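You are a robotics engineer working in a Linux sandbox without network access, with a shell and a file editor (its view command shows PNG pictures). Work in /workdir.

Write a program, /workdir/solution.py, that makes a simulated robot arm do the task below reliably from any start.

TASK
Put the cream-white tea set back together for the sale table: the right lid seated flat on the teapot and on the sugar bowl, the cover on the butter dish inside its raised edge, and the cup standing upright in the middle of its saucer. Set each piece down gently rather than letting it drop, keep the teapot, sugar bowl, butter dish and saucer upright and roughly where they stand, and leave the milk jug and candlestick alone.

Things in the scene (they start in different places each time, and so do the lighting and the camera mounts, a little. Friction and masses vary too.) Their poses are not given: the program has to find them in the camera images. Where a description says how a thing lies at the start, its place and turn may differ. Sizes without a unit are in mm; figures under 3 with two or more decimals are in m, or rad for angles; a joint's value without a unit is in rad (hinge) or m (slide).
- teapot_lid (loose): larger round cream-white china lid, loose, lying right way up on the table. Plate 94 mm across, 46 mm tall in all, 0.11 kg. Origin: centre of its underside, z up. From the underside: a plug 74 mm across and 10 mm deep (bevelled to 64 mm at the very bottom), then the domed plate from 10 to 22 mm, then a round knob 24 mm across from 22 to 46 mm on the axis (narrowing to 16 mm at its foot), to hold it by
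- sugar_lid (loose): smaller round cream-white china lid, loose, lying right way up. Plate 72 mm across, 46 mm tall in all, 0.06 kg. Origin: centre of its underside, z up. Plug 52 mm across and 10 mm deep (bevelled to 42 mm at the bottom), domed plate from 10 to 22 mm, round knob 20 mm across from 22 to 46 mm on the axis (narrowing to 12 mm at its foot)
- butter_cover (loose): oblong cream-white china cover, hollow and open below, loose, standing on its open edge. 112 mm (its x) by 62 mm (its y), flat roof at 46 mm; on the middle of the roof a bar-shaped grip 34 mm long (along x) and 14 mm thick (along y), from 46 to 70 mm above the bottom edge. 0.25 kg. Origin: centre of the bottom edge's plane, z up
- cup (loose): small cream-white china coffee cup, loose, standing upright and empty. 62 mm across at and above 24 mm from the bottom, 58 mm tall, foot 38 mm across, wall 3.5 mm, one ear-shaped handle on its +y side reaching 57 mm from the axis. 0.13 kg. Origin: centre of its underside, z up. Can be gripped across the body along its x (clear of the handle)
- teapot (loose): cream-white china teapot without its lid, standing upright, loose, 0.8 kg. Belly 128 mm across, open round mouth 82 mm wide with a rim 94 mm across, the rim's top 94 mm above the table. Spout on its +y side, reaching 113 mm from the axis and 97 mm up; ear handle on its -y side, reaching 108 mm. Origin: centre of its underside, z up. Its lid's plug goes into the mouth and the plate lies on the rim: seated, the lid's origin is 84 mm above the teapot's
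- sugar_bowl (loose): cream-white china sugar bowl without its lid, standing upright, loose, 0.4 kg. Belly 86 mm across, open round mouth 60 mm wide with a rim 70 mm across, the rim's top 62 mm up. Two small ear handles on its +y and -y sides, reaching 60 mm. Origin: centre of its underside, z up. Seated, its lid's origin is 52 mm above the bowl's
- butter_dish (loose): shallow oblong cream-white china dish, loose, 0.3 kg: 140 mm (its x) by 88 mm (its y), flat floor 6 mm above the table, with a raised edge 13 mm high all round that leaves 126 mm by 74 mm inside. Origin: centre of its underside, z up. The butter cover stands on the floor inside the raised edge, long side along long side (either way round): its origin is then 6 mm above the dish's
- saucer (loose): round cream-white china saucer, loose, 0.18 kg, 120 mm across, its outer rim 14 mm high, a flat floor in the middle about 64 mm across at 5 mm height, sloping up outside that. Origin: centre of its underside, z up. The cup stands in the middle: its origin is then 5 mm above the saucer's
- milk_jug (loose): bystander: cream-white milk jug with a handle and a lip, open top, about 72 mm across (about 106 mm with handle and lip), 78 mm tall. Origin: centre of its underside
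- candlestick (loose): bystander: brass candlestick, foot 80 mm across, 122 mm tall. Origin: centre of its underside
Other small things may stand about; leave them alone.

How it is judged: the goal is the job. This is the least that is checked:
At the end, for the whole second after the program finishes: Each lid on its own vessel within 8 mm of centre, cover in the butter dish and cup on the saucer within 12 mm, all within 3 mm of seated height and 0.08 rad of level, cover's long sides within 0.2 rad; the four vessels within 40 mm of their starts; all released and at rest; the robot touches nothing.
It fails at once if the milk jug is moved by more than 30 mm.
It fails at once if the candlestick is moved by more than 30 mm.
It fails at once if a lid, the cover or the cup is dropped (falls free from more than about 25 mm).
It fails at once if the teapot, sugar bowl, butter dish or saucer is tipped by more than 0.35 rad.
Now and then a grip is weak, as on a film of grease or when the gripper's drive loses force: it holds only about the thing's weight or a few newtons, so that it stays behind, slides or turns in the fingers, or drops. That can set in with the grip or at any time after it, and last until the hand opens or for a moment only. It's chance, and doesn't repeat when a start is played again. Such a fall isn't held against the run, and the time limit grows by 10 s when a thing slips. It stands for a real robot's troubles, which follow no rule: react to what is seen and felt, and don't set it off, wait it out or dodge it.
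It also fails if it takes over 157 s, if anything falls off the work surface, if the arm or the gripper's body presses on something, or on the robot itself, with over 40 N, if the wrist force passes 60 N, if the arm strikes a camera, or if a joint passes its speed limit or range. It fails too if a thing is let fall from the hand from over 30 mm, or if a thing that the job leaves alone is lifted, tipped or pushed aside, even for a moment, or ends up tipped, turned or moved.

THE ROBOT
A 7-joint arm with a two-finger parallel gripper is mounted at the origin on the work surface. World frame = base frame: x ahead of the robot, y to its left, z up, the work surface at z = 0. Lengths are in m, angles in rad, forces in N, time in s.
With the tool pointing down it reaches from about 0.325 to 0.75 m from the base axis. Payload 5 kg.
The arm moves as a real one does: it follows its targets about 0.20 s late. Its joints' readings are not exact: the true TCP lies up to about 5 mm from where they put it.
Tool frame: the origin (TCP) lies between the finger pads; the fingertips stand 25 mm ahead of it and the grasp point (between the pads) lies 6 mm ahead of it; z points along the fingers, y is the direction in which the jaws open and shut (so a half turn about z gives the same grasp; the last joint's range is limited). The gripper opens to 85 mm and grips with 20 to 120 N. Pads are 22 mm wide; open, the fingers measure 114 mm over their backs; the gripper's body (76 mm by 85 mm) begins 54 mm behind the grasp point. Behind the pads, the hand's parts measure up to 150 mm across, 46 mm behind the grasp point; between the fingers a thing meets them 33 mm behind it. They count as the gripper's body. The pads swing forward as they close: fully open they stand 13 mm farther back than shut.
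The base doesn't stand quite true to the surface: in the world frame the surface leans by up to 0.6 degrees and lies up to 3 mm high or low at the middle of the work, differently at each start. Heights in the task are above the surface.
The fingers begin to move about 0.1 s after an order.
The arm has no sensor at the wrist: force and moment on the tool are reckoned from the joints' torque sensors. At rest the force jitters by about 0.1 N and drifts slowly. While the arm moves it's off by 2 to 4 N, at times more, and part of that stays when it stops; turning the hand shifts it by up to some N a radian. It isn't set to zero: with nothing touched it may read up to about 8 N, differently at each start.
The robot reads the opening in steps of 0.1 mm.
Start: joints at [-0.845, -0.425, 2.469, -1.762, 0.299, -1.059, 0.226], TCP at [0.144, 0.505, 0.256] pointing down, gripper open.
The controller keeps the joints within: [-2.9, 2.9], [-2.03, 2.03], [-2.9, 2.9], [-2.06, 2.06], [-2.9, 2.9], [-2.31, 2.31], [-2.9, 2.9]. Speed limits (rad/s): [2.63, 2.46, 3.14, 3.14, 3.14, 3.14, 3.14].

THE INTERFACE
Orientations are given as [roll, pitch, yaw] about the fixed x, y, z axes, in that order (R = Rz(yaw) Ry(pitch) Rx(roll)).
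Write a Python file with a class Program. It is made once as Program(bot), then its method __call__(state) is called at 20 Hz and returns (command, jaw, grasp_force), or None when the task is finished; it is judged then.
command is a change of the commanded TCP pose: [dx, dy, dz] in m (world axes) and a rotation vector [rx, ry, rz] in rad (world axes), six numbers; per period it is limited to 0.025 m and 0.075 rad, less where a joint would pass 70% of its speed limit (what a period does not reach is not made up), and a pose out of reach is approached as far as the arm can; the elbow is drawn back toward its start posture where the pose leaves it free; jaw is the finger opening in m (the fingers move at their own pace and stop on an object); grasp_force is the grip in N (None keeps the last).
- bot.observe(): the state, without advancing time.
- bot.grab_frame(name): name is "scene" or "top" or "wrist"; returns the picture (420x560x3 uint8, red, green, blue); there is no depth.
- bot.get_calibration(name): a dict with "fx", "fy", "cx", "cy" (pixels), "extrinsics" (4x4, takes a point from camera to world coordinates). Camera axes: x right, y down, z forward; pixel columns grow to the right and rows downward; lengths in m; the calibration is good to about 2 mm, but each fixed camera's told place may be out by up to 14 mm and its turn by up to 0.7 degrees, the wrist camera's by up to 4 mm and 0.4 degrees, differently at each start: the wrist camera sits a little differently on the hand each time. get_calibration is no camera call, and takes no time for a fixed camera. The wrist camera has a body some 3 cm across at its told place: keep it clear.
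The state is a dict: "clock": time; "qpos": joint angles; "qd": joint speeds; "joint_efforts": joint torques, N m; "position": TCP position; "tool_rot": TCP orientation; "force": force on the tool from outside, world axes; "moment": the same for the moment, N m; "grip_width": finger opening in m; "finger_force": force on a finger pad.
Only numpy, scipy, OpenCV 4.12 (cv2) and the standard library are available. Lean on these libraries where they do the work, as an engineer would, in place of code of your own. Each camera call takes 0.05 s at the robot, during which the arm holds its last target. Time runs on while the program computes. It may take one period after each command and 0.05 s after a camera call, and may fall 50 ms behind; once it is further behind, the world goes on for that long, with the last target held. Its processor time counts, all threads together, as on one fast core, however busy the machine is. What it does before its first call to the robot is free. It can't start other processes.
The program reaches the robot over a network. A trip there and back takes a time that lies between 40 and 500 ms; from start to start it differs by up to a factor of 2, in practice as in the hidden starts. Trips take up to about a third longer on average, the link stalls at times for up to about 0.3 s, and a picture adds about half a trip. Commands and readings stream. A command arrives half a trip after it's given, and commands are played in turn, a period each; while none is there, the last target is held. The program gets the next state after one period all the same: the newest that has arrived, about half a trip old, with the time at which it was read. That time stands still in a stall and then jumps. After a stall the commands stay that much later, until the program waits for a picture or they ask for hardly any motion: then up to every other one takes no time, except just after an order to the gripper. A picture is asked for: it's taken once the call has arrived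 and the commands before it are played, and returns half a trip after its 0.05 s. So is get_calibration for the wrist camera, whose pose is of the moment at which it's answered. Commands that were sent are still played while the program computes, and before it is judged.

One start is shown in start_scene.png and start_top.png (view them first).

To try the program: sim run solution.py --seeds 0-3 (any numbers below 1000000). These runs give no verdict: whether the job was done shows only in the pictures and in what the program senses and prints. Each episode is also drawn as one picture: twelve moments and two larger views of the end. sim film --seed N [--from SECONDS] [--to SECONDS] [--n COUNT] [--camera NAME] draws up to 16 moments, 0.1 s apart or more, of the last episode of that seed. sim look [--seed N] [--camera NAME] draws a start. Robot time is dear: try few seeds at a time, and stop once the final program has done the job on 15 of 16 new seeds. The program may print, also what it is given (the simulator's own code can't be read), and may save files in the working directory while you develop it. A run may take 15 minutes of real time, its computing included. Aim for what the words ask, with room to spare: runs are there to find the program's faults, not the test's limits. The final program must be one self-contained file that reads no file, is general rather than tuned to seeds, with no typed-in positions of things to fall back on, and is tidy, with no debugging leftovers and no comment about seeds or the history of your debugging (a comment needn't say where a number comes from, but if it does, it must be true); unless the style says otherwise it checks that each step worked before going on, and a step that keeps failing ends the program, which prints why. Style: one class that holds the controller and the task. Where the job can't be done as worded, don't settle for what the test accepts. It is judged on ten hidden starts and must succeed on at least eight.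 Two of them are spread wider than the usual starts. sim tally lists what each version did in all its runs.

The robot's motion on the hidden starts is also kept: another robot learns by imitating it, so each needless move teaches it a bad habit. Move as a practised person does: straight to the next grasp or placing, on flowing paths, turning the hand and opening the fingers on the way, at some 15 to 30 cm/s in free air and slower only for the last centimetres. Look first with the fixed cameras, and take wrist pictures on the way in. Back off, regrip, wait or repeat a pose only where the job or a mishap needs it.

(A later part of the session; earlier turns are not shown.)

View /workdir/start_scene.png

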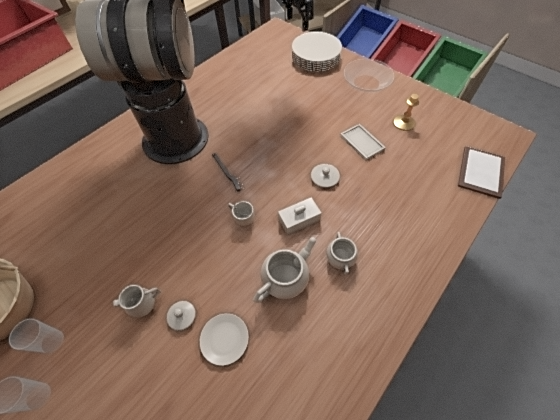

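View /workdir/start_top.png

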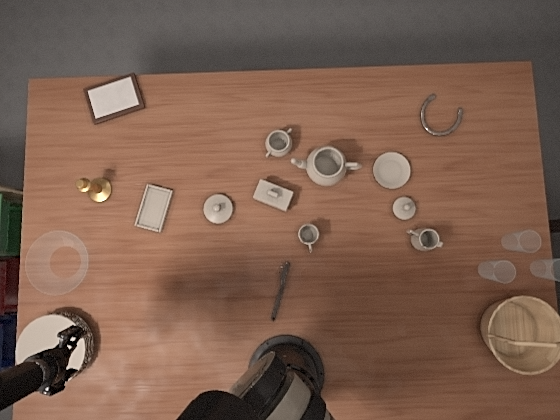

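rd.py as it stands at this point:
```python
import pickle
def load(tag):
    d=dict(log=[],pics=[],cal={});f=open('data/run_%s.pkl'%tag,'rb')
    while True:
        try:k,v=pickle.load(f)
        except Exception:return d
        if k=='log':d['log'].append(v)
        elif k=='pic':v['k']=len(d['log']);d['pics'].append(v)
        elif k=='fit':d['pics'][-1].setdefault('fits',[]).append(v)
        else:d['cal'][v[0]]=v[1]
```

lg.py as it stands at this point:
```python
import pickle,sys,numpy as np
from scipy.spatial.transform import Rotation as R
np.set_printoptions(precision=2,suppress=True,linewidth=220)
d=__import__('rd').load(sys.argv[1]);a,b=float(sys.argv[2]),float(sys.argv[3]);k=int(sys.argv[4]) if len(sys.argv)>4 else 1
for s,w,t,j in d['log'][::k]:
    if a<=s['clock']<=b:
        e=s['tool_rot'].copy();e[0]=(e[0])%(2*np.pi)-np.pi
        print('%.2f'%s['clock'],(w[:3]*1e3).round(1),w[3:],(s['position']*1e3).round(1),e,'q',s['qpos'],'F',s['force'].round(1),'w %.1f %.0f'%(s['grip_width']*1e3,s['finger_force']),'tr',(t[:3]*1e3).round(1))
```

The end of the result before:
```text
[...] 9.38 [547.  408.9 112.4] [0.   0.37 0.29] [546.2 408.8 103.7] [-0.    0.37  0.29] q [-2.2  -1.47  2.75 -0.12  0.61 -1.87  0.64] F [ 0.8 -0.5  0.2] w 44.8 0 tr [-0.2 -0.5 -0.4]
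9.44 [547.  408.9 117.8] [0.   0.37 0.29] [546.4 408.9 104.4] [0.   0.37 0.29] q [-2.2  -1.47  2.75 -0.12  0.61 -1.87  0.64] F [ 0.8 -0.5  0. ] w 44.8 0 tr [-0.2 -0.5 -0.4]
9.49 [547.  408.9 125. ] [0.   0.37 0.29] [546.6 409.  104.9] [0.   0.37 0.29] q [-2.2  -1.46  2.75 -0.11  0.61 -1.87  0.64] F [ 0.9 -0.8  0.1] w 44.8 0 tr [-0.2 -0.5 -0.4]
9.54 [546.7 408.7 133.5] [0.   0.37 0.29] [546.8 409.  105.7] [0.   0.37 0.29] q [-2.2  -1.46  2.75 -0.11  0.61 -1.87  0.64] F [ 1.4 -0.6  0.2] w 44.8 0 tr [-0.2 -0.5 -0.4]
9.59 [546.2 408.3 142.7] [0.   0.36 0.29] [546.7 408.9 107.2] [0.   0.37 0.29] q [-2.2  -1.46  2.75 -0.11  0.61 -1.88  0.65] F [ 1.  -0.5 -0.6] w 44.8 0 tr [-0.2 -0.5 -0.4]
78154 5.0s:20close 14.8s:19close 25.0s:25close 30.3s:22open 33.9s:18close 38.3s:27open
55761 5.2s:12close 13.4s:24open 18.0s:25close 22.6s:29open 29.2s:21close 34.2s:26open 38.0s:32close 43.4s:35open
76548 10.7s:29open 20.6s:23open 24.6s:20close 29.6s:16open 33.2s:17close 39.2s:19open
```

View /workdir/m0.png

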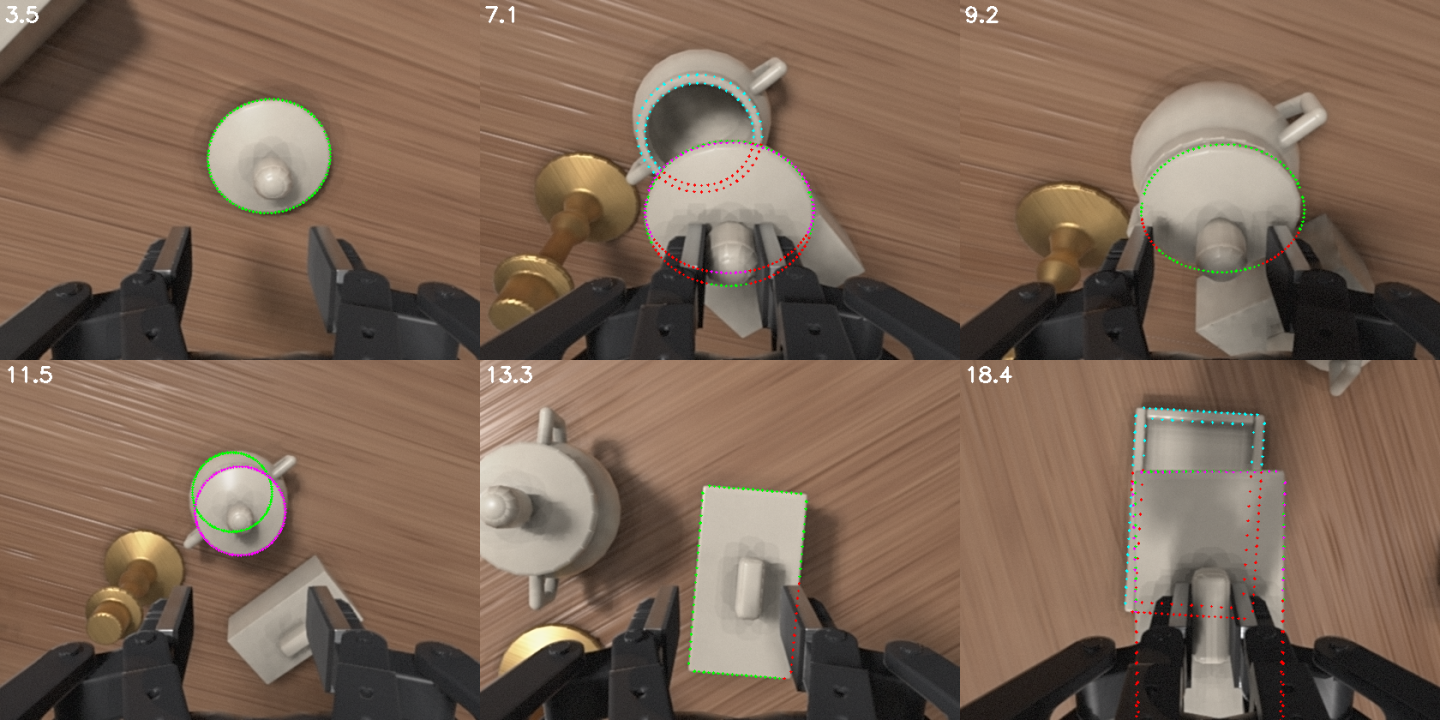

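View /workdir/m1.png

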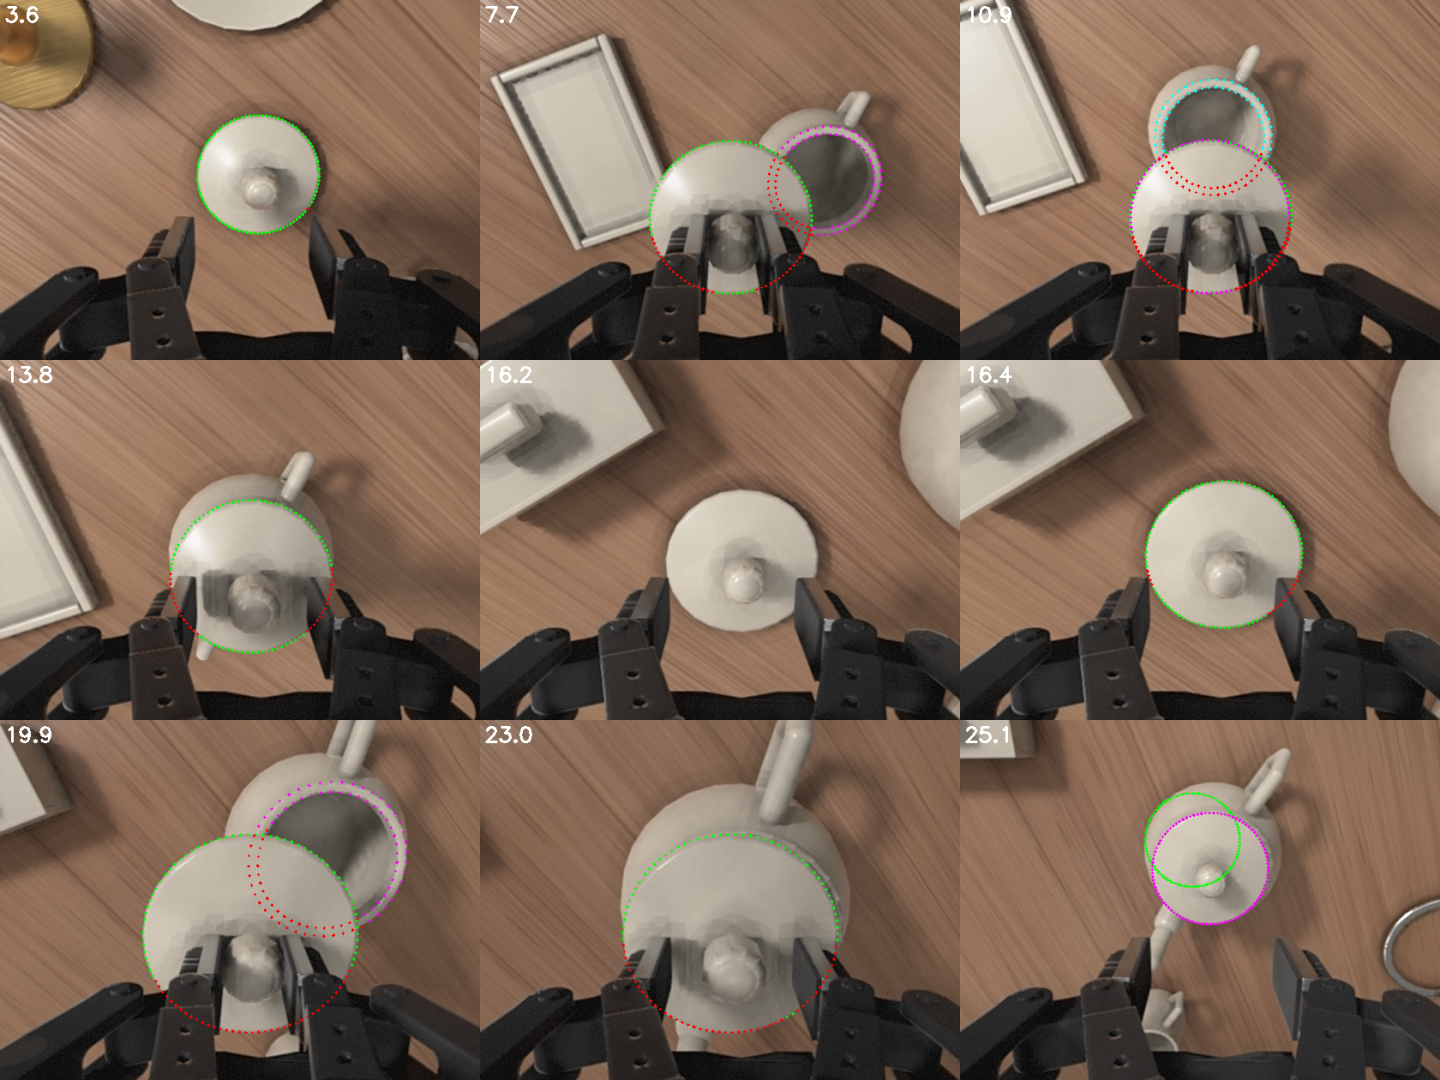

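```bash
cd /workdir && cat > zm.py <<'E'
import rd,sys,cv2,numpy as np
o=[]
for a in sys.argv[1:]:
    tag,i=a.split(':');p=rd.load(tag)['pics'][3+int(i)]
    im=cv2.resize(p['im'][120:380,150:430,::-1],None,fx=2.5,fy=2.5,interpolation=cv2.INTER_CUBIC)
    for (px,m,*r),c in zip(p.get('fits',[]),[(0,255,0),(255,0,255),(255,255,0)]*9):
        for u,v in zip(px[::2],m[::2]): cv2.circle(im,tuple((((u-(150,120))+.5)*2.5*16-8).astype(int)),20,c,-1,shift=4)
    o.append(im)
o+=[o[0]*0]*(len(o)%2)
cv2.imwrite('m.png',np.vstack([np.hstack(o[i:i+2]) for i in range(0,len(o),2)]))
E
python3 zm.py 78154:1 78154:2 55761:1 55761:2; cat replay.py; python3 lg.py 78154 4.2 5.8
```

View /workdir/m.png

```text
import pickle,glob,sys,rd
exec(open('core.py').read())
np.set_printoptions(precision=2,suppress=True,linewidth=190)
Program.note=lambda *a:0
p=Program(None)
def cases(tags):
  for tag in tags:
    d=rd.load(tag);L=d['log'];p.lens=d['cal']['wrist']
    top,sc=(p.read_view(d['pics'][i]['im'],d['cal'][n]) for i,n in ((1,'top'),(2,'scene')));F=p.identify(top,sc,list(SHAPES),[])
    P=[x for x in d['pics'][3:] if 'fits' in x]
    for a,b,c in zip(P[::3],P[1::3],P[2::3]):
        Ta=a['fits'][0][2][0];n=min(JOBS,key=lambda n:np.linalg.norm(F[n][:2,3]-Ta[:2,3]))
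        k=next(i for i in range(a['k'],len(L)) if L[i][0]['finger_force']>14)
        Fz=[l[0]['force'][2] for l in L];j=next((i for i in range(c['k']-14,c['k']) if Fz[i]-np.median(Fz[i-8:i-1])>2.5),None)
        if j is None:continue
        yield tag,n,a,b,c,L[k][0],L[j][0],F
tl=lambda s:p.tool_pose(p.measured_way(s,0))
if __name__=='__main__':
  R={}
  for tag,n,a,b,c,close,touch,F in cases(sys.argv[1:]):
    p.mount=a['mount'];v=JOBS[n]['vessel']
    ta=a['fits'][0][3]['extrinsics']@np.linalg.inv(p.mount);tb=b['fits'][-1][3]['extrinsics']@np.linalg.inv(p.mount)
    p.things={n:a['fits'][0][2][0],v:b['fits'][-1][2][0]}
    T=p.locate(n,a['im'],ta,p.hand_mask(a['st']['grip_width']))
    g=np.linalg.inv(tl(close))@T;g=p.pose((0,-p.apply(g,np.array([0,0,JOBS[n]['pinch']]))[1],0))@g
    p.state=b['st'];h=p.locate_held(n,b['im'],g);V=p.locate(v,b['im'],tb,p.hand_mask(b['st']['grip_width'],(n,h)))
    cam=p.wrist_camera(np.eye(4));fr,ag,_=p.fit_outline(p.whiteness(b['im']),cam,p.hand_mask(b['st']['grip_width']),p.edges_from(cam,n,h),h,(.004,.004,.004,.06,.06,.02*(n=='butter_cover')),(4,3,3))
    pin=np.array([0,0,JOBS[n]['pinch']]);rel=lambda x:np.r_[(p.apply(x,pin)-p.apply(g,pin))*1e3,(g[:3,:3]@Rotation.from_matrix(g[:3,:3].T@x[:3,:3]).as_rotvec())[:2]]
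    e=[((tl(touch)@x)[2,3]-V[2,3]-JOBS[n]['seat'])*1e3 for x in (g,h,fr)]
    R.setdefault(n,[]).append(e)
    print(tag,'%-12s'%n,'z %.1f %.1f'%(T[2,3]*1e3,V[2,3]*1e3),'held',rel(h),'free',rel(fr),'%.2f'%ag,'touch(pick,held,free)',np.array(e),'lean %.2f'%close['tool_rot'][1])
  for n in R:print(n,np.mean(R[n],0),np.std(R[n],0))
4.20 [400.6 159.8  51.2] [-0.    0.2   0.29] [402.4 165.2  88.5] [0.   0.19 0.3 ] q [-1.86 -0.74  2.61 -1.94  0.64 -0.82  0.03] F [2.2 0.2 1.6] w 46.0 0 tr [0. 0. 0.]
4.24 [400.6 159.8  49.3] [-0.    0.2   0.29] [401.8 163.3  82.2] [0.  0.2 0.3] q [-1.87 -0.76  2.62 -1.94  0.65 -0.81  0.02] F [ 2.  -0.4  1.2] w 46.0 0 tr [0. 0. 0.]
4.29 [400.6 159.8  48. ] [-0.    0.2   0.29] [401.1 161.3  74.6] [-0.    0.2   0.29] q [-1.88 -0.77  2.63 -1.94  0.66 -0.8   0.02] F [ 1.5 -0.5  0.7] w 46.0 0 tr [0. 0. 0.]
4.34 [400.6 159.8  47.1] [-0.    0.2   0.29] [400.6 159.5  67.6] [-0.    0.2   0.29] q [-1.89 -0.79  2.64 -1.94  0.66 -0.78  0.01] F [ 0.5 -1.4  0.4] w 46.0 0 tr [0. 0. 0.]
4.39 [400.6 159.8  46.6] [-0.    0.2   0.29] [400.  158.   61.6] [-0.01  0.2   0.29] q [-1.9  -0.8   2.65 -1.94  0.67 -0.77  0.01] F [ 0.1 -1.7  0.5] w 46.0 0 tr [0. 0. 0.]
4.44 [400.6 159.8  46.3] [-0.    0.2   0.29] [399.6 157.   56.8] [-0.01  0.21  0.29] q [-1.9  -0.81  2.66 -1.94  0.67 -0.76  0.  ] F [ 1.  -1.   1.3] w 46.0 0 tr [0. 0. 0.]
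4.48 [400.6 159.8  46.2] [-0.    0.2   0.29] [399.5 156.7  53.9] [-0.01  0.21  0.29] q [-1.91 -0.81  2.67 -1.94  0.68 -0.76  0.  ] F [ 1.  -1.1  1.8] w 46.0 0 tr [0. 0. 0.]
4.55 [400.6 159.8  46.2] [-0.    0.2   0.29] [399.7 157.4  50.8] [-0.01  0.2   0.29] q [-1.91 -0.82  2.67 -1.94  0.68 -0.75 -0.  ] F [ 1.  -1.5  1.5] w 46.0 0 tr [0. 0. 0.]
4.59 [400.6 159.8  46.2] [0.   0.2  0.29] [400.  158.2  49.8] [-0.    0.2   0.29] q [-1.91 -0.82  2.67 -1.94  0.68 -0.75 -0.  ] F [ 1.2 -1.9  1.6] w 46.0 0 tr [0. 0. 0.]
4.64 [400.6 159.8  46.2] [0.   0.2  0.29] [400.3 159.4  49.1] [-0.    0.2   0.29] q [-1.91 -0.82  2.68 -1.94  0.68 -0.74 -0.  ] F [ 0.9 -0.3  1.3] w 46.0 0 tr [0. 0. 0.]
4.69 [400.6 159.8  46.6] [0.   0.2  0.29] [400.6 160.2  48.6] [0.   0.2  0.29] q [-1.91 -0.82  2.68 -1.94  0.69 -0.74 -0.01] F [ 1.  -0.7  1.1] w 46.0 0 tr [0. 0. 0.]
4.74 [400.6 159.8  47. ] [0.   0.2  0.29] [400.7 160.8  48.3] [0.   0.2  0.29] q [-1.91 -0.82  2.68 -1.94  0.69 -0.74 -0.01] F [ 0.8 -0.5  1.1] w 46.0 0 tr [0. 0. 0.]
4.79 [400.6 159.8  47.4] [0.   0.2  0.29] [400.8 161.1  48.1] [0.   0.2  0.29] q [-1.91 -0.82  2.68 -1.94  0.69 -0.74 -0.01] F [ 0.7 -0.5  1.3] w 46.0 0 tr [0. 0. 0.]
4.84 [400.6 159.8  47.8] [0.   0.2  0.29] [400.9 161.2  47.9] [0.   0.2  0.29] q [-1.92 -0.82  2.68 -1.94  0.69 -0.74 -0.01] F [ 0.6 -0.1  1.4] w 40.1 0 tr [0. 0. 0.]
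4.89 [400.6 159.8  48.2] [0.   0.2  0.29] [400.9 161.1  47.7] [0.   0.2  0.29] q [-1.92 -0.82  2.68 -1.94  0.69 -0.74 -0.01] F [0.6 0.  1.3] w 32.8 0 tr [0. 0. 0.]
4.94 [400.6 159.8  48.6] [0.   0.2  0.29] [400.9 160.9  47.5] [0.   0.2  0.29] q [-1.92 -0.82  2.68 -1.94  0.69 -0.74 -0.01] F [ 0.5 -0.3  1. ] w 25.2 0 tr [0. 0. 0.]
4.99 [400.6 159.8  48.7] [0.   0.2  0.29] [400.8 160.8  47.4] [0.   0.2  0.29] q [-1.92 -0.82  2.68 -1.94  0.69 -0.74 -0.01] F [ 0.1  1.7 14.9] w 18.8 24 tr [0. 0. 0.]
5.04 [400.6 159.8  49.1] [0.   0.2  0.29] [400.8 160.8  47.3] [0.   0.2  0.29] q [-1.92 -0.82  2.68 -1.94  0.69 -0.74 -0.01] F [-1.1  1.1 19.2] w 18.8 23 tr [0. 0. 0.]
5.09 [400.6 159.8  50.2] [0.   0.2  0.29] [400.8 160.8  47.4] [0.   0.2  0.29] q [-1.92 -0.82  2.68 -1.94  0.69 -0.74 -0.01] F [ 0.4  2.1 14.6] w 18.8 23 tr [0. 0. 0.]
5.15 [400.6 159.8  52.4] [0.   0.2  0.29] [400.9 160.7  47.5] [0.   0.2  0.29] q [-1.92 -0.82  2.68 -1.94  0.69 -0.74 -0.01] F [ 0.7 -0.2 -0.1] w 18.8 23 tr [0. 0. 0.]
5.19 [400.6 159.8  56.1] [0.   0.2  0.29] [400.9 160.7  47.7] [0.   0.2  0.29] q [-1.92 -0.82  2.68 -1.94  0.69 -0.74 -0.01] F [ 0.8  0.2 -0.2] w 18.8 23 tr [0. 0. 0.]
5.25 [400.6 159.9  61.7] [0.   0.2  0.29] [400.9 160.5  48. ] [0.   0.2  0.29] q [-1.92 -0.82  2.68 -1.94  0.69 -0.74 -0.01] F [ 0.7  0.5 -0.7] w 18.8 23 tr [0. 0. 0.]
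5.30 [400.6 159.9  69.1] [0.   0.2  0.29] [400.9 160.3  48.5] [0.   0.2  0.29] q [-1.92 -0.82  2.68 -1.94  0.69 -0.74 -0.01] F [ 0.9  0.6 -0.8] w 18.8 23 tr [0. 0. 0.]
5.35 [400.7 160.1  78.4] [0.   0.2  0.29] [401.  160.2  49.2] [0.   0.2  0.29] q [-1.91 -0.82  2.68 -1.94  0.68 -0.74 -0.  ] F [ 1.2  0.5 -1.3] w 18.8 23 tr [0. 0. 0.]
5.38 [401.  160.6  89.2] [0.   0.2  0.29] [400.9 160.   49.9] [0.   0.2  0.29] q [-1.91 -0.82  2.68 -1.94  0.68 -0.74 -0.  ] F [ 1.3 -0.  -1.4] w 18.8 23 tr [0. 0. 0.]
5.45 [401.6 161.6 100.8] [0.   0.2  0.29] [400.6 159.4  52.4] [-0.    0.2   0.29] q [-1.91 -0.81  2.67 -1.94  0.68 -0.75 -0.  ] F [ 2.3 -0.3 -1.6] w 18.8 23 tr [0. 0. 0.]
5.49 [402.7 163.5 112.1] [0.   0.2  0.29] [400.4 159.   55. ] [-0.    0.2   0.29] q [-1.91 -0.81  2.67 -1.94  0.68 -0.76  0.  ] F [ 2.3 -0.6 -2.2] w 18.8 23 tr [0. 0. 0.]
5.53 [404.3 166.4 122.2] [0.   0.2  0.29] [400.3 158.6  58.7] [-0.    0.2   0.29] q [-1.9  -0.8   2.66 -1.94  0.67 -0.76  0.  ] F [ 2.3 -0.1 -2.6] w 18.8 23 tr [0. 0. 0.]
5.58 [406.7 170.5 130.6] [0.   0.2  0.29] [400.3 158.4  64.6] [-0.    0.2   0.29] q [-1.9  -0.79  2.65 -1.94  0.67 -0.78  0.01] F [ 2.8 -0.1 -2.4] w 18.8 23 tr [0. 0. 0.]
5.64 [409.9 176.1 137.4] [0.   0.2  0.29] [400.6 158.7  73.9] [-0.    0.2   0.29] q [-1.88 -0.77  2.63 -1.94  0.66 -0.8   0.02] F [ 3.  -1.1 -2.8] w 18.8 23 tr [0. 0. 0.]
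5.69 [414.1 183.4 142.9] [0.   0.2  0.29] [400.9 159.4  83.3] [-0.    0.2   0.29] q [-1.87 -0.76  2.61 -1.94  0.65 -0.82  0.02] F [ 2.7 -1.2 -1.5] w 18.8 23 tr [0. 0. 0.]
5.74 [419.2 192.4 147.2] [0.   0.2  0.29] [401.5 160.8  93.7] [-0.    0.2   0.29] q [-1.86 -0.74  2.6  -1.94  0.63 -0.84  0.03] F [ 2.3 -1.3 -0.7] w 18.8 23 tr [0. 0. 0.]
5.79 [425.2 202.8 150.4] [0.   0.2  0.29] [402.7 163.5 104.4] [0.   0.2  0.29] q [-1.85 -0.72  2.58 -1.94  0.62 -0.86  0.05] F [ 3.4 -1.5 -1.3] w 18.8 23 tr [0. 0. 0.]
```

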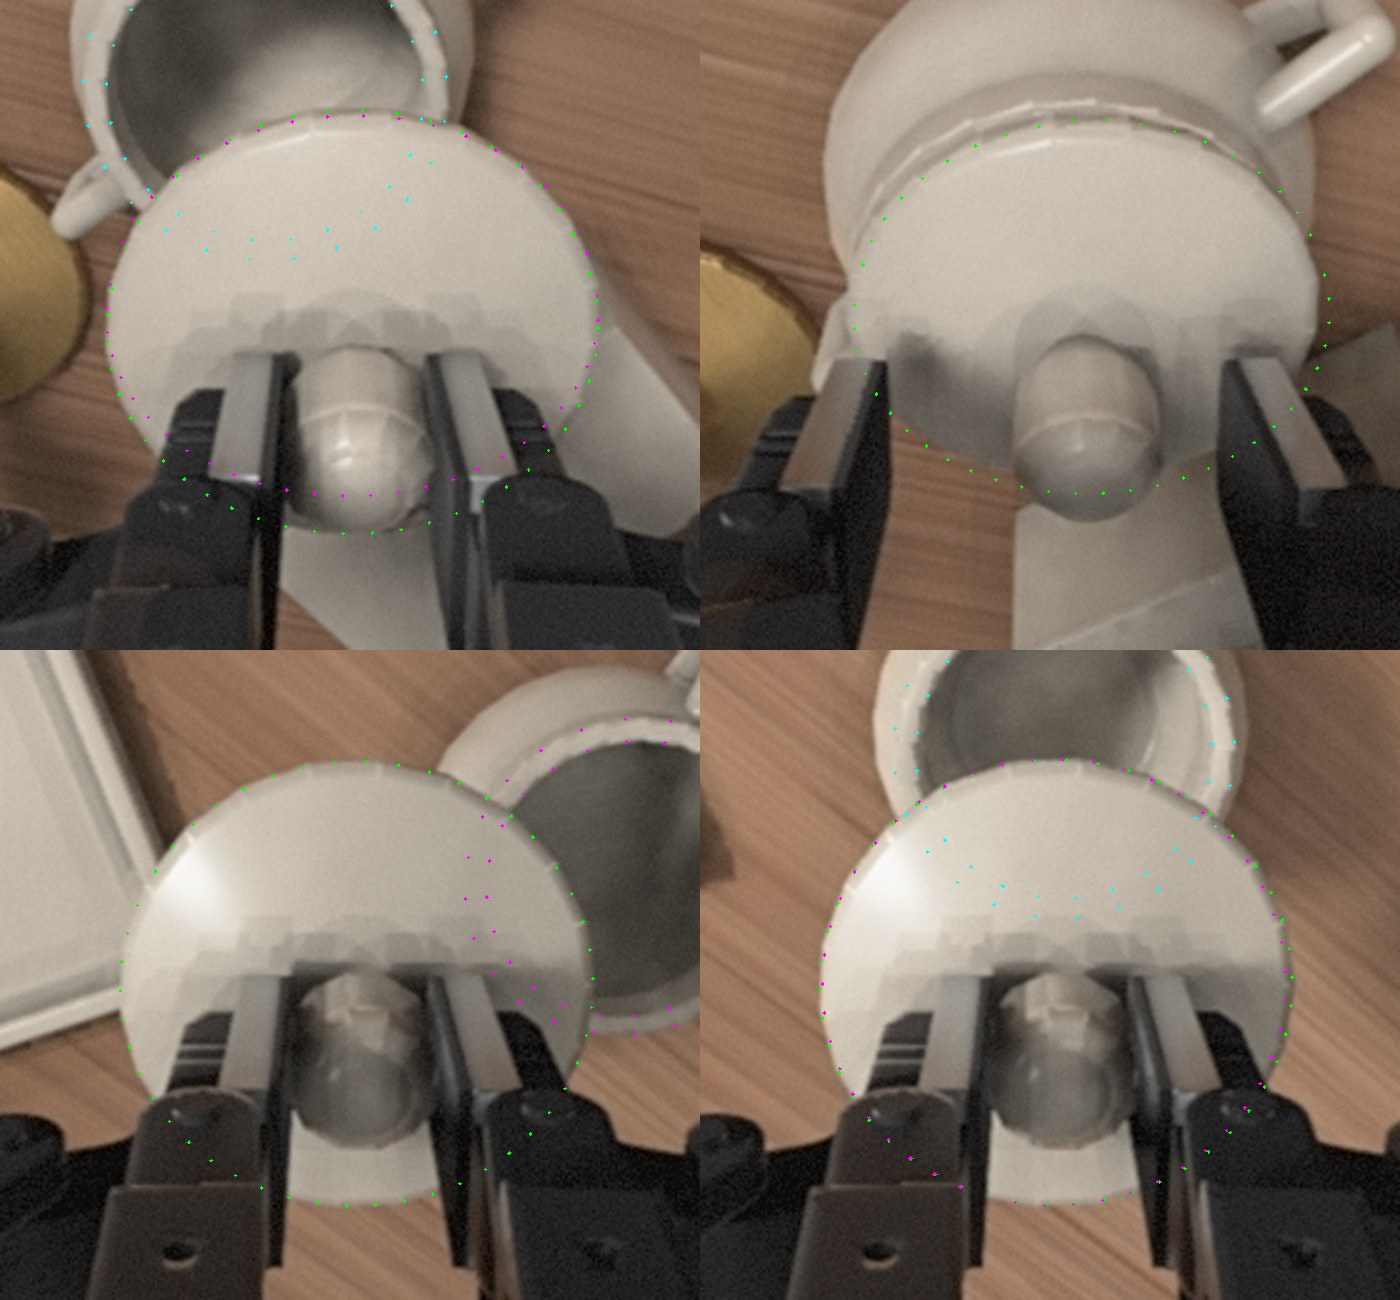

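```bash
cd /workdir && python3 lg.py 55761 7.0 9.8 | cut -c1-100,140-; cat ttime.py; python3 - <<'E'
import rd,numpy as np
np.set_printoptions(precision=1,suppress=True,linewidth=200)
for tag in ['78154','55761','76548']:
    d=rd.load(tag)
    for p in d['pics']:
        b,a=p['before'],p['st']
        print(tag,p['cam'],'%.2f dt %.3f'%(b['clock'],a['clock']-b['clock']),(a['position']-b['position'])*1e3,(p['way'][:3]-a['position'])*1e3)
E
```

```text
7.04 [632.2  29.4 165.9] [ 0.   -0.    0.69] [577.6 116.9 156.9] [ 0.   -0.    0.69] q [-2.18 -0.71 -4.5 -2. ] w 18.7 23 tr [0. 0. 0.]
7.09 [636.8  22.  166.3] [ 0.   -0.    0.69] [584.9 105.1 158.5] [ 0.   -0.    0.69] q [-2.21 -0.72 -5.3 -1.6] w 18.7 23 tr [0. 0. 0.]
7.14 [640.4  16.3 166.4] [ 0.   -0.    0.69] [592.2  93.3 160.1] [ 0.   -0.    0.69] q [-2.24 -0.73 -4.9 -2.5] w 18.7 23 tr [0. 0. 0.]
7.19 [643.   12.2 166.4] [ 0.   -0.    0.69] [599.5  81.6 161.6] [ 0.   -0.    0.69] q [-2.27 -0.74 -4.3 -1.5] w 18.7 23 tr [0. 0. 0.]
7.22 [644.5   9.7 166.3] [ 0.   -0.    0.69] [604.3  73.8 162.6] [ 0.   -0.    0.69] q [-2.29 -0.74 -4.2 -1.7] w 18.7 23 tr [0. 0. 0.]
7.29 [645.3   8.5 166.2] [ 0.   -0.    0.69] [613.6  58.4 164.4] [ 0.   -0.    0.69] q [-2.33 -0.76 -4.7 -2.9] w 18.7 23 tr [0. 0. 0.]
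7.34 [645.5   8.1 166.2] [ 0.   -0.    0.69] [620.1  47.4 165.3] [ 0.   -0.    0.69] q [-2.36 -0.77 -4.8 -1.3] w 18.7 23 tr [0. 0. 0.]
7.38 [645.6   8.  166.2] [ 0.   -0.    0.69] [624.9  38.7 165.8] [ 0.   -0.    0.69] q [-2.38 -0.78 -5.3 -2.2] w 18.7 23 tr [0. 0. 0.]
7.43 [645.6   7.9 166.2] [ 0.   -0.    0.69] [630.   29.3 166.1] [ 0.   -0.    0.68] q [-2.4  -0.79 -4.4 -1.3] w 18.7 23 tr [0. 0. 0.]
7.77 [645.8   7.6 166.2] [ 0.   -0.    0.69] [644.3   8.3 166.1] [ 0.   -0.    0.69] q [-2.46 -0.82 -4.9 -2.1] w 18.7 23 tr [0. 0. 0.]
7.82 [646.4   6.7 166.2] [ 0.   -0.    0.69] [644.8   9.1 166.6] [ 0.   -0.    0.69] q [-2.46 -0.82 -4.8 -3. ] w 18.7 23 tr [0. 0. 0.]
7.88 [647.6   4.8 166. ] [ 0.   -0.    0.69] [645.2   9.5 166.9] [ 0.   -0.    0.69] q [-2.46 -0.82 -5.3 -3. ] w 18.7 23 tr [0. 0. 0.]
7.92 [649.7   1.8 165.7] [ 0.   -0.    0.69] [645.5   9.6 167.1] [ 0.  -0.   0.7] q [-2.46 -0.82  2.3 -2.7] w 18.7 23 tr [0. 0. 0.]
7.97 [652.9  -2.6 165. ] [ 0.   -0.    0.69] [645.6   9.8 167.3] [ 0.  -0.   0.7] q [-2.46 -0.82  2.1 -2.8] w 18.7 23 tr [0. 0. 0.]
8.03 [657.1  -8.1 163.6] [0.   0.   0.69] [645.8   9.9 167.3] [ 0.  -0.   0.7] q [-2.46 -0.82  2.7  2.7] w 18.7 23 tr [0. 0. 0.]
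8.07 [661.8 -14.1 161.2] [0.   0.   0.69] [646.    9.7 167.4] [ 0.  -0.   0.7] q [-2.46 -0.82  2.7  2.6] w 18.7 23 tr [0. 0. 0.]
8.12 [666.4 -19.8 157.6] [0.   0.   0.69] [646.3   9.4 167.4] [ 0.  -0.   0.7] q [-2.46 -0.82  2.7  2.5] w 18.7 23 tr [0. 0. 0.]
8.17 [670.3 -24.5 152.4] [0.   0.01 0.69] [646.9   8.5 167.3] [ 0.  -0.   0.7] q [-2.46 -0.82  2.7  1.9] w 18.7 23 tr [0. 0. 0.]
8.21 [673.2 -27.8 146. ] [0.   0.01 0.69] [647.7   7.4 167.3] [ 0.  -0.   0.7] q [-2.47 -0.82  2.7  ] w 18.7 23 tr [0. 0. 0.]
8.28 [674.9 -29.8 138.9] [0.   0.01 0.69] [650.2   4.5 167.2] [ 0.  -0.   0.7] q [-2.47 -0.83  2.7  2.1] w 18.7 23 tr [0. 0. 0.]
8.32 [675.7 -30.9 132. ] [0.   0.01 0.69] [652.5   1.8 167. ] [ 0.  -0.   0.7] q [-2.48 -0.83  2.7  1.2] w 18.7 23 tr [0. 0. 0.]
8.38 [676.  -31.4 126. ] [0.   0.01 0.69] [656.7  -3.3 165.9] [ 0.  -0.   0.7] q [-2.5  -0.84  2.7  1.7] w 18.7 23 tr [0. 0. 0.]
8.42 [676.1 -31.6 121.2] [0.   0.01 0.69] [660.   -7.7 164.3] [ 0.  -0.   0.7] q [-2.51 -0.85  2.7  0.8] w 18.7 23 tr [0. 0. 0.]
8.47 [676.2 -31.7 117.6] [0.   0.01 0.69] [664.  -13.6 161.1] [-0.   -0.    0.69] q [-2.52 -0.87  2.1 -0.6] w 18.7 23 tr [0. 0. 0.]
8.53 [676.2 -31.7 114.9] [0.   0.01 0.69] [667.9 -20.3 155.5] [-0.    0.    0.69] q [-2.54 -0.89  2.6 -0.1] w 18.7 23 tr [0. 0. 0.]
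8.57 [676.2 -31.7 113. ] [0.   0.01 0.69] [669.7 -24.6 150.3] [0.   0.   0.69] q [-2.55 -0.9   2.71 1.1] w 18.7 23 tr [0. 0. 0.]
8.62 [676.2 -31.8 111.5] [0.   0.01 0.69] [671.2 -29.2 141.9] [0.   0.01 0.69] q [-2.56 -0.92  2.72 0.5] w 18.7 23 tr [0. 0. 0.]
8.68 [676.2 -31.8 110.4] [0.   0.01 0.69] [672.1 -31.6 134.8] [0.   0.01 0.69] q [-2.57 -0.93  2.72 1. ] w 18.7 23 tr [0. 0. 0.]
8.72 [676.2 -31.8 109.6] [0.   0.01 0.69] [672.6 -32.5 128.4] [0.   0.01 0.69] q [-2.57 -0.94  2.72 1.2] w 18.7 23 tr [0. 0. 0.]
8.78 [676.2 -31.8 109. ] [0.   0.01 0.69] [673.2 -32.4 123.5] [0.   0.01 0.69] q [-2.57 -0.95  2.73 1.1] w 18.7 23 tr [0. 0. 0.]
8.82 [676.2 -31.8 108.5] [0.   0.01 0.69] [673.8 -31.8 120.4] [0.   0.01 0.69] q [-2.58 -0.95  2.73 0.3] w 18.7 23 tr [0. 0. 0.]
8.87 [676.2 -31.8 108.1] [0.   0.01 0.69] [674.7 -30.9 117.9] [0.   0.01 0.69] q [-2.58 -0.96  2.73 1. ] w 18.7 23 tr [0. 0. 0.]
8.92 [676.2 -31.8 107.7] [0.   0.01 0.69] [675.7 -30.1 116.4] [0.   0.01 0.69] q [-2.58 -0.96  2.73 1.3] w 18.7 23 tr [0. 0. 0.]
8.97 [676.2 -31.8 107.5] [0.   0.01 0.69] [676.6 -29.5 115.5] [0.   0.01 0.7 ] q [-2.58 -0.96  2.73 1.1] w 18.7 23 tr [0. 0. 0.]
9.03 [676.2 -31.8 107.2] [0.   0.01 0.69] [677.2 -29.5 114.5] [0.  0.  0.7] q [-2.58 -0.96  2.73 -1.] w 18.7 23 tr [0. 0. 0.]
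9.07 [676.2 -31.8 106.9] [0.   0.01 0.69] [677.3 -29.8 113.6] [0.  0.  0.7] q [-2.58 -0.96  2.74 -1.] w 18.7 23 tr [0. 0. 0.]
9.11 [676.2 -31.8 106.7] [0.   0.01 0.69] [677.2 -30.  112.9] [0.   0.   0.69] q [-2.58 -0.96  2.74 0.6] w 18.7 23 tr [0. 0. 0.]
9.18 [676.2 -31.8 106.4] [0.   0.01 0.69] [677.1 -30.6 111.5] [0.   0.   0.69] q [-2.58 -0.96  2.74 0. ] w 18.7 23 tr [0. 0. 0.]
9.22 [676.2 -31.8 106.1] [0.   0.01 0.69] [676.9 -31.  110.5] [0.   0.01 0.69] q [-2.58 -0.97  2.74 0.2] w 18.7 23 tr [0. 0. 0.]
9.28 [676.2 -31.8 105.9] [0.   0.01 0.69] [676.7 -31.3 109.5] [0.   0.01 0.69] q [-2.58 -0.97  2.74 1.2] w 18.7 24 tr [0. 0. 0.]
9.32 [676.2 -31.8 109.7] [0.   0.01 0.69] [676.6 -31.5 108.7] [0.   0.01 0.69] q [-2.58 -0.97  2.74 2.6] w 18.7 24 tr [0. 0. 0.]
9.35 [676.2 -31.8 110.1] [0.   0.01 0.69] [676.6 -31.7 108.3] [0.   0.01 0.69] q [-2.58 -0.97  2.74 2.6] w 18.7 24 tr [0. 0. 0.]
9.43 [676.2 -31.8 111.2] [0.   0.01 0.69] [676.4 -31.8 107.6] [0.   0.01 0.69] q [-2.58 -0.97  2.74 0.9] w 18.7 23 tr [0. 0. 0.]
9.47 [676.2 -31.8 113.4] [0.   0.01 0.69] [676.4 -31.8 107.2] [0.   0.01 0.69] q [-2.58 -0.97  2.74 0.7] w 18.7 24 tr [0. 0. 0.]
9.52 [676.2 -31.8 117.1] [0.   0.01 0.69] [676.3 -31.7 106.9] [0.   0.01 0.69] q [-2.58 -0.97  2.74 0.8] w 18.7 24 tr [0. 0. 0.]
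9.57 [676.2 -31.8 122.7] [0.   0.01 0.69] [676.3 -31.6 106.7] [0.   0.01 0.69] q [-2.58 -0.97  2.74 0.5] w 18.7 24 tr [0. 0. 0.]
9.62 [676.2 -31.8 130.1] [0.   0.01 0.69] [676.3 -31.6 106.8] [0.   0.01 0.69] q [-2.58 -0.97  2.74 0.3] w 18.7 23 tr [0. 0. 0.]
9.68 [676.1 -31.9 138.9] [0.   0.01 0.69] [676.  -31.6 107.1] [0.   0.01 0.69] q [-2.58 -0.97  2.74 0.1] w 18.7 23 tr [0. 0. 0.]
9.71 [675.9 -32.  148.4] [0.   0.01 0.69] [675.5 -31.6 107.5] [0.   0.01 0.69] q [-2.58 -0.97  2.74 0.2] w 18.7 23 tr [0. 0. 0.]
9.78 [675.6 -32.3 157.5] [0.   0.01 0.69] [675.2 -31.7 109. ] [0.   0.01 0.69] q [-2.58 -0.97  2.74 0.9] w 18.7 23 tr [0. 0. 0.]
import pickle,glob,sys,rd
exec(open('core.py').read())
np.set_printoptions(precision=2,suppress=True,linewidth=170)
p=Program(None)
for f in sorted(glob.glob('data/p1*')):
    d=pickle.load(open(f,'rb'));p.lens=d['wrist_cal'];tl=lambda s:p.tool_pose(p.measured_way(s,0))
    p.mount=np.linalg.inv(tl(d['st']))@p.lens['extrinsics'];p.calibrate_mount(d['wrist'],d['st']['grip_width'])
    top,sc=(p.read_view(d[n],d[n+'_cal']) for n in ('top','scene'));F=p.identify(top,sc,list(SHAPES))
    for a,b in zip(d['pics'][::2],d['pics'][1::2]):
        n=min(p.edges,key=lambda n:np.linalg.norm(F[n][1][:2,3]-b['st']['position'][:2]));m=p.hand_mask(b['st']['grip_width'])
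        T,ag,_=p.fit_piece(n,b['im'],tl(b['st']),m,F[n][1],.028,.004)
        if a['k']>=len(d['log']):continue
        s0=d['log'][a['k']][0];w0,w1=p.measured_way(s0,0),p.measured_way(a['st'],0);r=[]
        for sh in (.5,1):
            T2,ag2,_=p.fit_piece(n,a['im'],p.tool_pose(w0+sh*(w1-w0)),m,T,.028,.004);r.append((T2-T)[:3,3]*1e3)
        u=r[1]-r[0];k=-r[0]@u/(u@u)
        print(n,'dt %.3f'%(a['st']['clock']-s0['clock']),'move %.1f'%(np.linalg.norm(u)*2),'share %.2f'%(.5+.5*k),'res',r[0]+k*u,ag2)
d=rd.load('25741');o=[]
for pc in [d['pics'][i] for i in (4,5,7,8,13,14)]:
    p.mount=pc['mount'];o.append((pc['im'][...,::-1]*(0.55+0.45*p.hand_mask(pc['st']['grip_width'])[...,None])+30).clip(0,255).astype(np.uint8))
cv2.imwrite('m.png',np.vstack([np.hstack(o[:3]),np.hstack(o[3:])]))
print([round(pc['st']['clock']-pc['before']['clock'],3) for pc in d['pics']],[round(np.linalg.norm(pc['st']['position']-pc['before']['position'])*1e3,1) for pc in d['pics']])
78154 wrist 0.00 dt 0.200 [ 0. -0.  0.] [-0.  0. -0.]
78154 top 0.20 dt 0.200 [-0.  0.  0.] [-0. -0. -0.]
78154 scene 0.40 dt 0.167 [ 0. -0. -0.] [-0.  0.  0.]
78154 wrist 3.35 dt 0.192 [ 4.5 -9.7 -8.4] [ 0.7  1.3 -1.4]
78154 wrist 6.95 dt 0.183 [ 5.9  9.8 -5.4] [1.9 3.6 0.6]
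78154 wrist 8.93 dt 0.258 [ -2.   -3.7 -12.2] [0.9 0.  0.5]
78154 wrist 11.28 dt 0.217 [7.1 1.9 0.3] [0.9 3.2 4.9]
78154 wrist 13.15 dt 0.175 [-3.6 -5.9 -9.6] [-1.1 -1.  -2.4]
78154 wrist 18.23 dt 0.192 [ -1.5 -13.9  -2.5] [ 2.4 -0.3 -0.2]
78154 wrist 21.02 dt 0.183 [-0.1  0.4  0.5] [0.1 0.3 1. ]
78154 wrist 23.41 dt 0.183 [-8.3  4.  -6.8] [-2.8  1.3 -3.1]
78154 wrist 27.69 dt 0.200 [ 7.1 10.8 -5.9] [ 3.3  2.3 -0.7]
78154 wrist 30.39 dt 0.192 [-0.   0.1  0.8] [0.  0.2 0.3]
78154 wrist 32.23 dt 0.208 [ -9.3 -11.6  -8.7] [-2.1 -2.4 -2.7]
78154 wrist 35.50 dt 0.183 [12.3 -1.7 -2.2] [4.4 1.5 1. ]
78154 wrist 38.38 dt 0.192 [-0.2 -0.1  0.2] [0.2 0.5 1.2]
55761 wrist 0.00 dt 0.550 [-0.  0.  0.] [ 0. -0. -0.]
55761 top 0.55 dt 0.242 [ 0. -0.  0.] [-0. -0. -0.]
55761 scene 0.79 dt 0.292 [0. 0. 0.] [-0. -0. -0.]
55761 wrist 3.32 dt 0.325 [ 22.  -12.8 -21. ] [ 0.5  2.5 -0.6]
55761 wrist 7.43 dt 0.283 [ 13.5 -21.9  -0.5] [2.1 0.5 0.6]
55761 wrist 10.62 dt 0.275 [ -0.5   1.1 -13.2] [1.7 0.4 1.6]
55761 wrist 13.46 dt 0.292 [-0.6  0.1  0.5] [0.2 0.  0.8]
55761 wrist 15.80 dt 0.400 [-31.2 -28.4 -19.8] [-1.  -0.8 -0.6]
55761 wrist 16.20 dt 0.242 [-0.3  0.1 -0.6] [-0.7 -0.9 -0. ]
55761 wrist 19.66 dt 0.283 [21.3 -7.7  1.7] [ 3.2 -1.   0.6]
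55761 wrist 22.69 dt 0.283 [-0.6  0.   0.3] [ 0.3 -0.   1. ]
55761 wrist 24.83 dt 0.267 [ 8.3 -4.9  5.1] [1.7 0.4 1.7]
55761 wrist 27.41 dt 0.283 [-10.6   9.  -16.3] [-1.   1.5 -1.7]
55761 wrist 32.05 dt 0.283 [  1.    1.4 -24.7] [ 0.2  0.9 -2.3]
55761 wrist 34.30 dt 0.383 [-0.6  0.1  1.8] [-0.2  0.1 -0. ]
55761 wrist 36.08 dt 0.283 [-20.9   9.3 -10.7] [-2.1 -0.  -2.2]
55761 wrist 39.85 dt 0.367 [ 15.   31.2 -11.6] [ 1.3  2.4 -0.2]
55761 wrist 43.42 dt 0.283 [ 0.  -0.1  0.8] [-0.2  0.1  0.6]
76548 wrist 0.00 dt 0.283 [-0.  0.  0.] [ 0. -0. -0.]
76548 top 0.28 dt 0.183 [-0.  0.  0.] [ 0. -0. -0.]
76548 scene 0.47 dt 0.175 [ 0. -0.  0.] [ 0. -0. -0.]
76548 wrist 3.11 dt 0.367 [ 38.7 -23.7 -28.1] [ 1.5  3.6 -0.6]
76548 wrist 3.48 dt 0.192 [0.5 5.2 1. ] [ 1.  -1.5 -1.6]
76548 wrist 7.46 dt 0.208 [  5.4 -14.3  -1.2] [2.4 0.3 0.6]
76548 wrist 10.82 dt 0.283 [-0.4 -0.   0.8] [0.2 0.2 0.5]
76548 wrist 13.35 dt 0.317 [-31.5 -19.1 -11.9] [-3.2 -1.5 -2.1]
76548 wrist 13.67 dt 0.183 [-2.3 -1.  -2.1] [-0.9 -0.6 -0.1]
76548 wrist 17.05 dt 0.425 [31.8  2.  -0.2] [ 1.7 -0.1  0.2]
76548 wrist 17.48 dt 0.175 [2.1 0.9 1.5] [-0.4 -0.9 -1.4]
76548 wrist 20.75 dt 0.317 [-0.4  0.6  0.9] [-0.3 -0.4  0.4]
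76548 wrist 23.01 dt 0.208 [-6.6 13.7 -6.3] [-2.4  1.5 -2.3]
76548 wrist 26.92 dt 0.233 [  3.4   6.3 -16.5] [ 1.4  2.1 -2. ]
76548 wrist 29.64 dt 0.208 [0.1 0.1 1.1] [-0.3 -0.2 -0. ]
76548 wrist 31.50 dt 0.250 [-11.  -18.5 -10.1] [-2.1 -2.7 -3. ]
76548 wrist 35.75 dt 0.200 [-2.9 15.4 -2.6] [-0.8  4.  -0.1]
76548 wrist 39.25 dt 0.200 [-0.5 -0.4  0.1] [0.2 0.2 1. ]
```

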